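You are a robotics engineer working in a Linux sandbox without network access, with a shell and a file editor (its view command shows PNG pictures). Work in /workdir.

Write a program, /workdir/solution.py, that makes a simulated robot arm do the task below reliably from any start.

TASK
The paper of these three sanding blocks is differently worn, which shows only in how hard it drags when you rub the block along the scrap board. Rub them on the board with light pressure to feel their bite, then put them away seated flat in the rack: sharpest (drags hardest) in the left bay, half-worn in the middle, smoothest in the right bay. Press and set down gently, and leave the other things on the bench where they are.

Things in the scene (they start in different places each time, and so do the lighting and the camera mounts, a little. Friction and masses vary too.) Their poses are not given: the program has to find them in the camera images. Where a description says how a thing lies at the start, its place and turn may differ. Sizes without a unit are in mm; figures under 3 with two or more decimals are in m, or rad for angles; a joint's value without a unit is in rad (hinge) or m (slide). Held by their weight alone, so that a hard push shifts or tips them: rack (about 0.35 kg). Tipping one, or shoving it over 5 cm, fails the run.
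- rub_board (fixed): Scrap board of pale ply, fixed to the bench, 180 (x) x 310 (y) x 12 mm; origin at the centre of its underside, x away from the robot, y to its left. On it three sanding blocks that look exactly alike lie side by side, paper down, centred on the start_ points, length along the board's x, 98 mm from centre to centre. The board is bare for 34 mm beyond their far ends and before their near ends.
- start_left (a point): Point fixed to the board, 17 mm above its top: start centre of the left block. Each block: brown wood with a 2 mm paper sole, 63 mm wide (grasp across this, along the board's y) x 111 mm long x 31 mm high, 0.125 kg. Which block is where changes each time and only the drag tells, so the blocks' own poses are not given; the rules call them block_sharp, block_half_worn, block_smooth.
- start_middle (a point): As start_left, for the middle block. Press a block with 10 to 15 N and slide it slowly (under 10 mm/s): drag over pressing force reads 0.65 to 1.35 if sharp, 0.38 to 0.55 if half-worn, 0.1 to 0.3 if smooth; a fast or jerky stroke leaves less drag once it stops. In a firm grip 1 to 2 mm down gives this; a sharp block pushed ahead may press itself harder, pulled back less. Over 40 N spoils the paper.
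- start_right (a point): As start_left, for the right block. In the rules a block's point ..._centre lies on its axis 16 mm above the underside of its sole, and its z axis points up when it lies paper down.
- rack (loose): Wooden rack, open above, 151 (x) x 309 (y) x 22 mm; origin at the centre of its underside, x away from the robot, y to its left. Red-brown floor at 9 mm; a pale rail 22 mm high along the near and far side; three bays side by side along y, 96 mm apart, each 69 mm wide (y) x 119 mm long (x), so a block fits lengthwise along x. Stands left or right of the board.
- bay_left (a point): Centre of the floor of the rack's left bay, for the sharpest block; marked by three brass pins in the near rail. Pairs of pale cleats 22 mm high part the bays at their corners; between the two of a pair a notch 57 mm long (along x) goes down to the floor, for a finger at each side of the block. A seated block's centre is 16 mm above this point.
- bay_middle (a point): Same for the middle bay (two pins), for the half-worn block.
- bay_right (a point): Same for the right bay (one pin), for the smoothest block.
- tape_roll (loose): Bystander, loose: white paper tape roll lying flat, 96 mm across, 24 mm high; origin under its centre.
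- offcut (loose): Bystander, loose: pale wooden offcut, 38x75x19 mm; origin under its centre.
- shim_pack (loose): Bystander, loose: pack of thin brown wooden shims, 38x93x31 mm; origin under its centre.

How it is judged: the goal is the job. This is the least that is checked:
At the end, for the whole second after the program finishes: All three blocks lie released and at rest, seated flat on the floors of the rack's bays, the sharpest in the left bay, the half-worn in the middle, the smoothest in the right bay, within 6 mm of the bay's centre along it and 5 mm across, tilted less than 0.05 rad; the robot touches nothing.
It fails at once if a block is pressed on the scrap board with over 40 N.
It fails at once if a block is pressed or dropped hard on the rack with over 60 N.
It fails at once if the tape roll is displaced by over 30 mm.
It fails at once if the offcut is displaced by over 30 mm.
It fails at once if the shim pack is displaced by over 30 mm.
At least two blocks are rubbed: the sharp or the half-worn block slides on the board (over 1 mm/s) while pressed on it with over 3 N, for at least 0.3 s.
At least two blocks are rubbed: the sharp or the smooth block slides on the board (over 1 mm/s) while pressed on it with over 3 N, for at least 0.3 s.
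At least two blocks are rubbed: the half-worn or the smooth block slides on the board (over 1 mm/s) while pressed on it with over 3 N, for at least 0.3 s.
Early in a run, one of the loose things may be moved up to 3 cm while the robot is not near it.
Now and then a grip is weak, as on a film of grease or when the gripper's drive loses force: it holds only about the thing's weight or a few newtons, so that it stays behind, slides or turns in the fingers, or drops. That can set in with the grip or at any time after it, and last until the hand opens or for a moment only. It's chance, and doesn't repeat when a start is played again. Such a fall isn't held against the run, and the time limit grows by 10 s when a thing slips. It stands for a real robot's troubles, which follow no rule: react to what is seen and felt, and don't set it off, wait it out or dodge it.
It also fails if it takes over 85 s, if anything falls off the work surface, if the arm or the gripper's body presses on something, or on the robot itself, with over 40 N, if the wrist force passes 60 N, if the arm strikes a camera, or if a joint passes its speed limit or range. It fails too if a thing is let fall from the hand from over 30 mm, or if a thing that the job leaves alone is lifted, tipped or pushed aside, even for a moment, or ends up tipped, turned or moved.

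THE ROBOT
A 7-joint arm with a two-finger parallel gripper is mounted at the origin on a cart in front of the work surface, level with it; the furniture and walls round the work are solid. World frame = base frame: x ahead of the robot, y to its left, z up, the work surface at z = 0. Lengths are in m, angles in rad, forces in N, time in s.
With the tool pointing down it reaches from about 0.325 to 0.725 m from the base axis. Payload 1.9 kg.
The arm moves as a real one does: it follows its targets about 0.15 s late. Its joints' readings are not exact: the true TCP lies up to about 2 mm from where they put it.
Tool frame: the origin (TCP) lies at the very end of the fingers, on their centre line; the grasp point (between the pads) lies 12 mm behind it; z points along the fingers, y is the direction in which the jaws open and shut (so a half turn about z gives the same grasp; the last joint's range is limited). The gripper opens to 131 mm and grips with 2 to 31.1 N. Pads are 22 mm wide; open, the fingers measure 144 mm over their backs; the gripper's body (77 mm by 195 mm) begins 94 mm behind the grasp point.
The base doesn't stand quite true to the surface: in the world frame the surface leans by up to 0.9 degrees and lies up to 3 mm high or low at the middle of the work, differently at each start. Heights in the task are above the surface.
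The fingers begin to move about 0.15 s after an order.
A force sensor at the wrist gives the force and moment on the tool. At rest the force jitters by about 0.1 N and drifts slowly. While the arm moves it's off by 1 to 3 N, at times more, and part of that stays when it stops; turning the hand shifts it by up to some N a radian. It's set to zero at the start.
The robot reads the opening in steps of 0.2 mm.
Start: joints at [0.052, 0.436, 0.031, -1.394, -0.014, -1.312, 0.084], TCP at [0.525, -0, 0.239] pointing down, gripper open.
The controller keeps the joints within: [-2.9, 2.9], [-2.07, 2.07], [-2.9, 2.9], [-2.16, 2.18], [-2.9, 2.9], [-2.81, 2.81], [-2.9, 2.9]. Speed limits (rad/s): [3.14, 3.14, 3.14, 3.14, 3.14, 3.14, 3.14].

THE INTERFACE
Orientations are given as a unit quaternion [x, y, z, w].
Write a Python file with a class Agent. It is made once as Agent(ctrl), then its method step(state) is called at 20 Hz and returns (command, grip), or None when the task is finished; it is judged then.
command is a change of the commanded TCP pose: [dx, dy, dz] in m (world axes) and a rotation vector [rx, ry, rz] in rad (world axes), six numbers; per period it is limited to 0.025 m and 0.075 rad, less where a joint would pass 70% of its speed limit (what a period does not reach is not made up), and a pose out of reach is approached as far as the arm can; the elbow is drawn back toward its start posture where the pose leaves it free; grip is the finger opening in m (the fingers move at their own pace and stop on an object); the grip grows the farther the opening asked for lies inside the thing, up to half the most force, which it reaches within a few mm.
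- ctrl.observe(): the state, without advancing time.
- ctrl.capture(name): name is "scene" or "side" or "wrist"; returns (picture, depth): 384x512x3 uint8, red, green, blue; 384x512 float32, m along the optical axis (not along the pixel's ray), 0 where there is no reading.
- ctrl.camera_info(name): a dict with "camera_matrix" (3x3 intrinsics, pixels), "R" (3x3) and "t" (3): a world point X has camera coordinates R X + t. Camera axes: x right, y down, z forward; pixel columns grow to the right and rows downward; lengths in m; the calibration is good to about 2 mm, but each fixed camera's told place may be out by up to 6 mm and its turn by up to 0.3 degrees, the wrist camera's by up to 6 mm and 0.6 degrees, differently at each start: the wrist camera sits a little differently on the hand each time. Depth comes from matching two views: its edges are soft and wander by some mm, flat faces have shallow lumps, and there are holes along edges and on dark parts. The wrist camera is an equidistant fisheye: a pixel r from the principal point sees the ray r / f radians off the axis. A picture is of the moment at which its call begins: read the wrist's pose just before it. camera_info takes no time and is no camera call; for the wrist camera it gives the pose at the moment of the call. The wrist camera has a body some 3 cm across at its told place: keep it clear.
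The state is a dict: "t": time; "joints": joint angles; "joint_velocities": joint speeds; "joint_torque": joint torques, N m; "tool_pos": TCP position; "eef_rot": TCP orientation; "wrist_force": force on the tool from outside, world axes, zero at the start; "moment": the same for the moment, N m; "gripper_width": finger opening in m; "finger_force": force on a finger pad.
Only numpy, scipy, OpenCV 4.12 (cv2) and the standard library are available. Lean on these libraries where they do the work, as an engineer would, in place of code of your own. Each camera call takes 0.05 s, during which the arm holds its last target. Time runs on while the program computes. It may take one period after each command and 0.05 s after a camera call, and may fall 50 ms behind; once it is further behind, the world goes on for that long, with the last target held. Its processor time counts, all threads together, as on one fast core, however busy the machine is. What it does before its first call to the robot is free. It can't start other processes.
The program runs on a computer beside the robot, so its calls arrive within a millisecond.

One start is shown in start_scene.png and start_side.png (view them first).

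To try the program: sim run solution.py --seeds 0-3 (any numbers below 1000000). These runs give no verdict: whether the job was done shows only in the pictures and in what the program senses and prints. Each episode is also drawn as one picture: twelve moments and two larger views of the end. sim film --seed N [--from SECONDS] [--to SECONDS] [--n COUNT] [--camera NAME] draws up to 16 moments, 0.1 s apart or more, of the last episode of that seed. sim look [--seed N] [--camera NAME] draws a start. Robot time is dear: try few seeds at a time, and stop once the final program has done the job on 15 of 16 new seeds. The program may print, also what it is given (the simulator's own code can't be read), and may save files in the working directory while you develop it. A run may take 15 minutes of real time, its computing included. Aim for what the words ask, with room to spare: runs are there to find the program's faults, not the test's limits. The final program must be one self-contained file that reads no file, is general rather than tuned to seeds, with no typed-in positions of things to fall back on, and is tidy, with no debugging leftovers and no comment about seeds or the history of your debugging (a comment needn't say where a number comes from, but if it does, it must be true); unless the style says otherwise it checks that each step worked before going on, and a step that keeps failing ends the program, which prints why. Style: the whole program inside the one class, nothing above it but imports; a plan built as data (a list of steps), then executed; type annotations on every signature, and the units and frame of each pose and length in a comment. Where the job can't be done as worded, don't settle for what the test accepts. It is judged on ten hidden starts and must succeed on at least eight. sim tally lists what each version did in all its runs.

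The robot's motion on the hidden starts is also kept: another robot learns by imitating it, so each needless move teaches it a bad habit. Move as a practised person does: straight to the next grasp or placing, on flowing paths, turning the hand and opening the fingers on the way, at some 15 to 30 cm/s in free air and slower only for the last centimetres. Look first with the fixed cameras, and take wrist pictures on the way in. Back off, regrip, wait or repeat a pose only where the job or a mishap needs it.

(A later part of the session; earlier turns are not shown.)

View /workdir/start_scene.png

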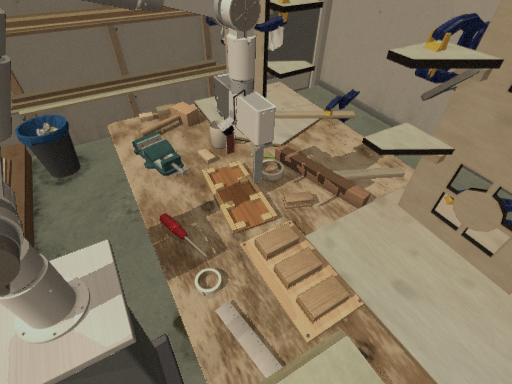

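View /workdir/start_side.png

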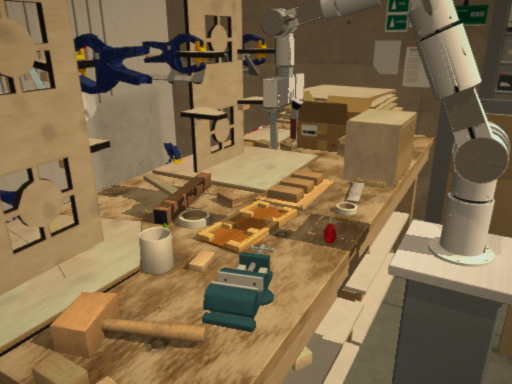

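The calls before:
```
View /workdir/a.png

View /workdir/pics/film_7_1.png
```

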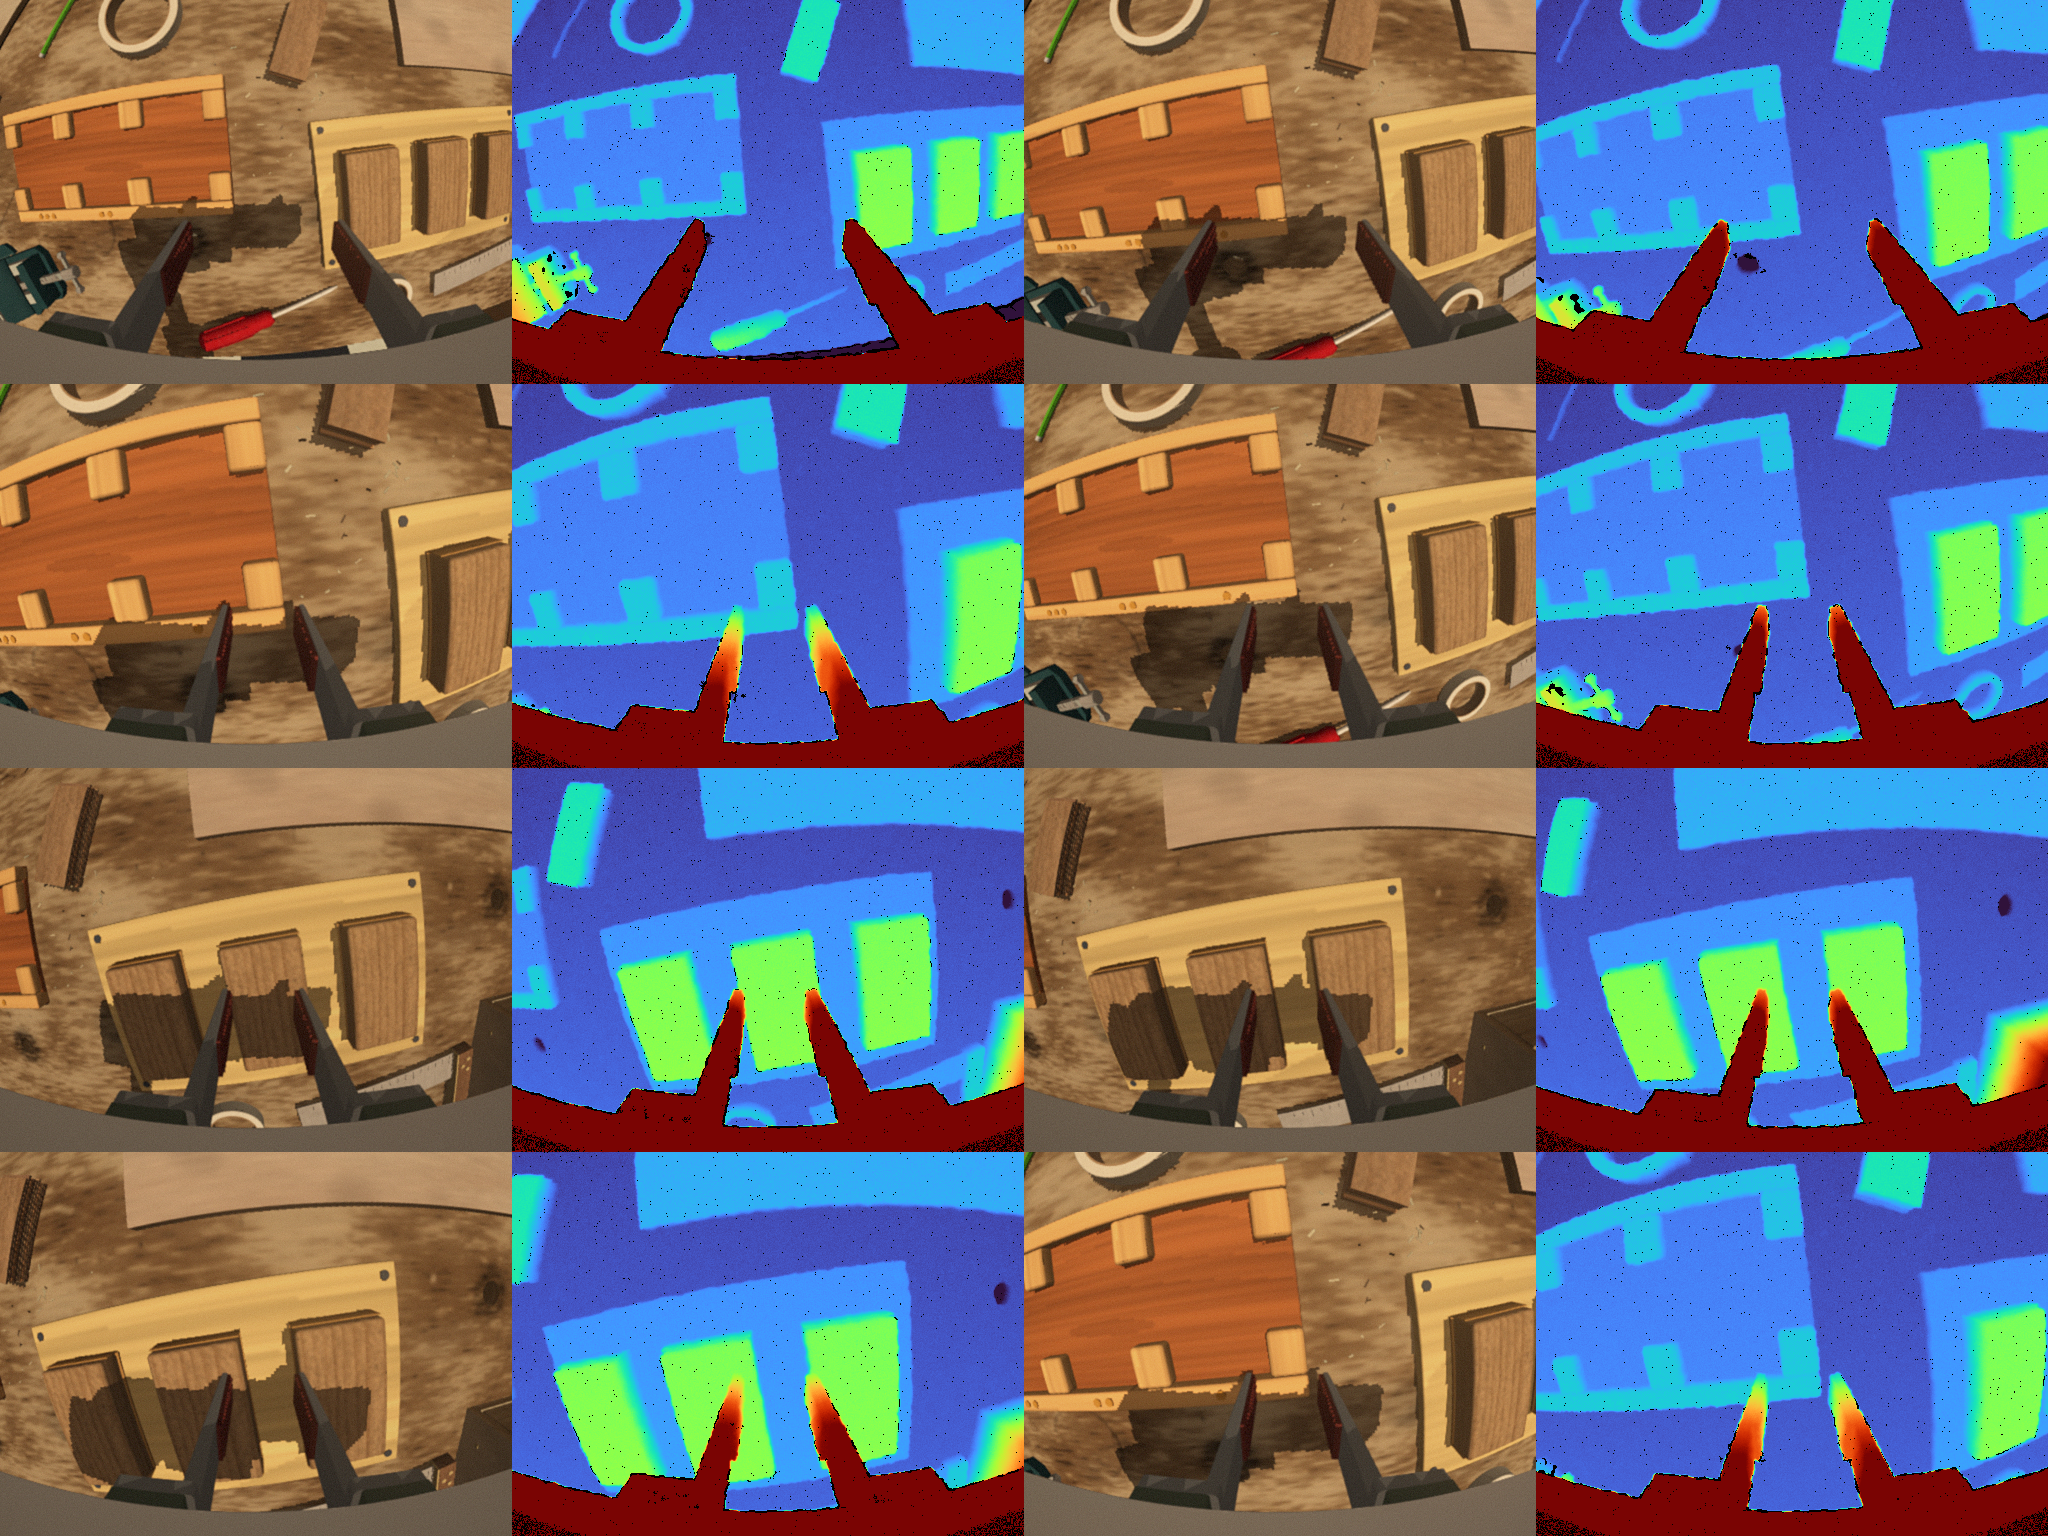

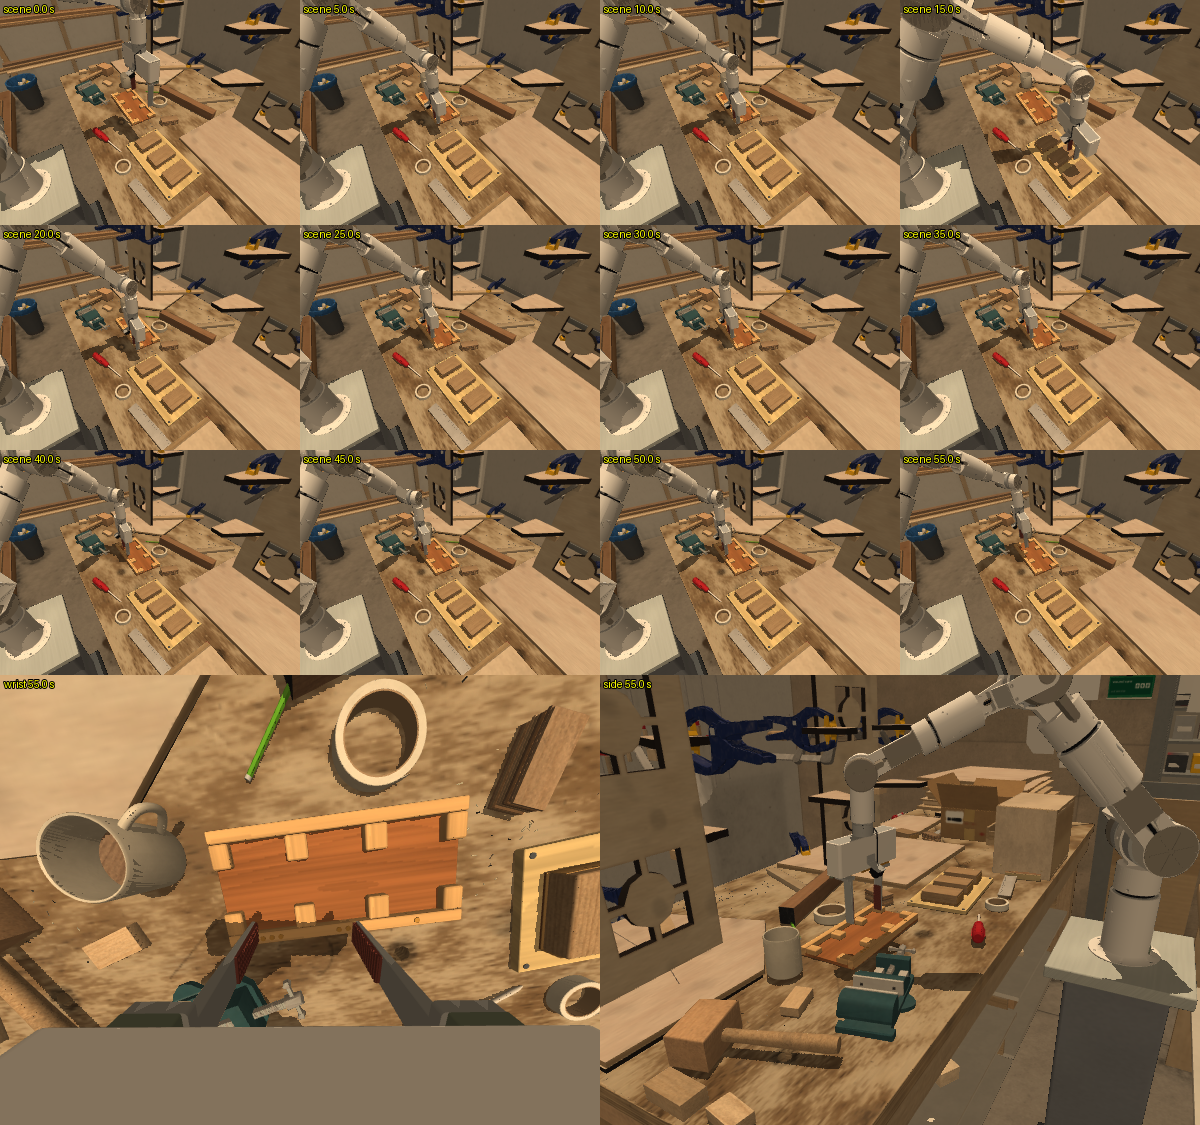

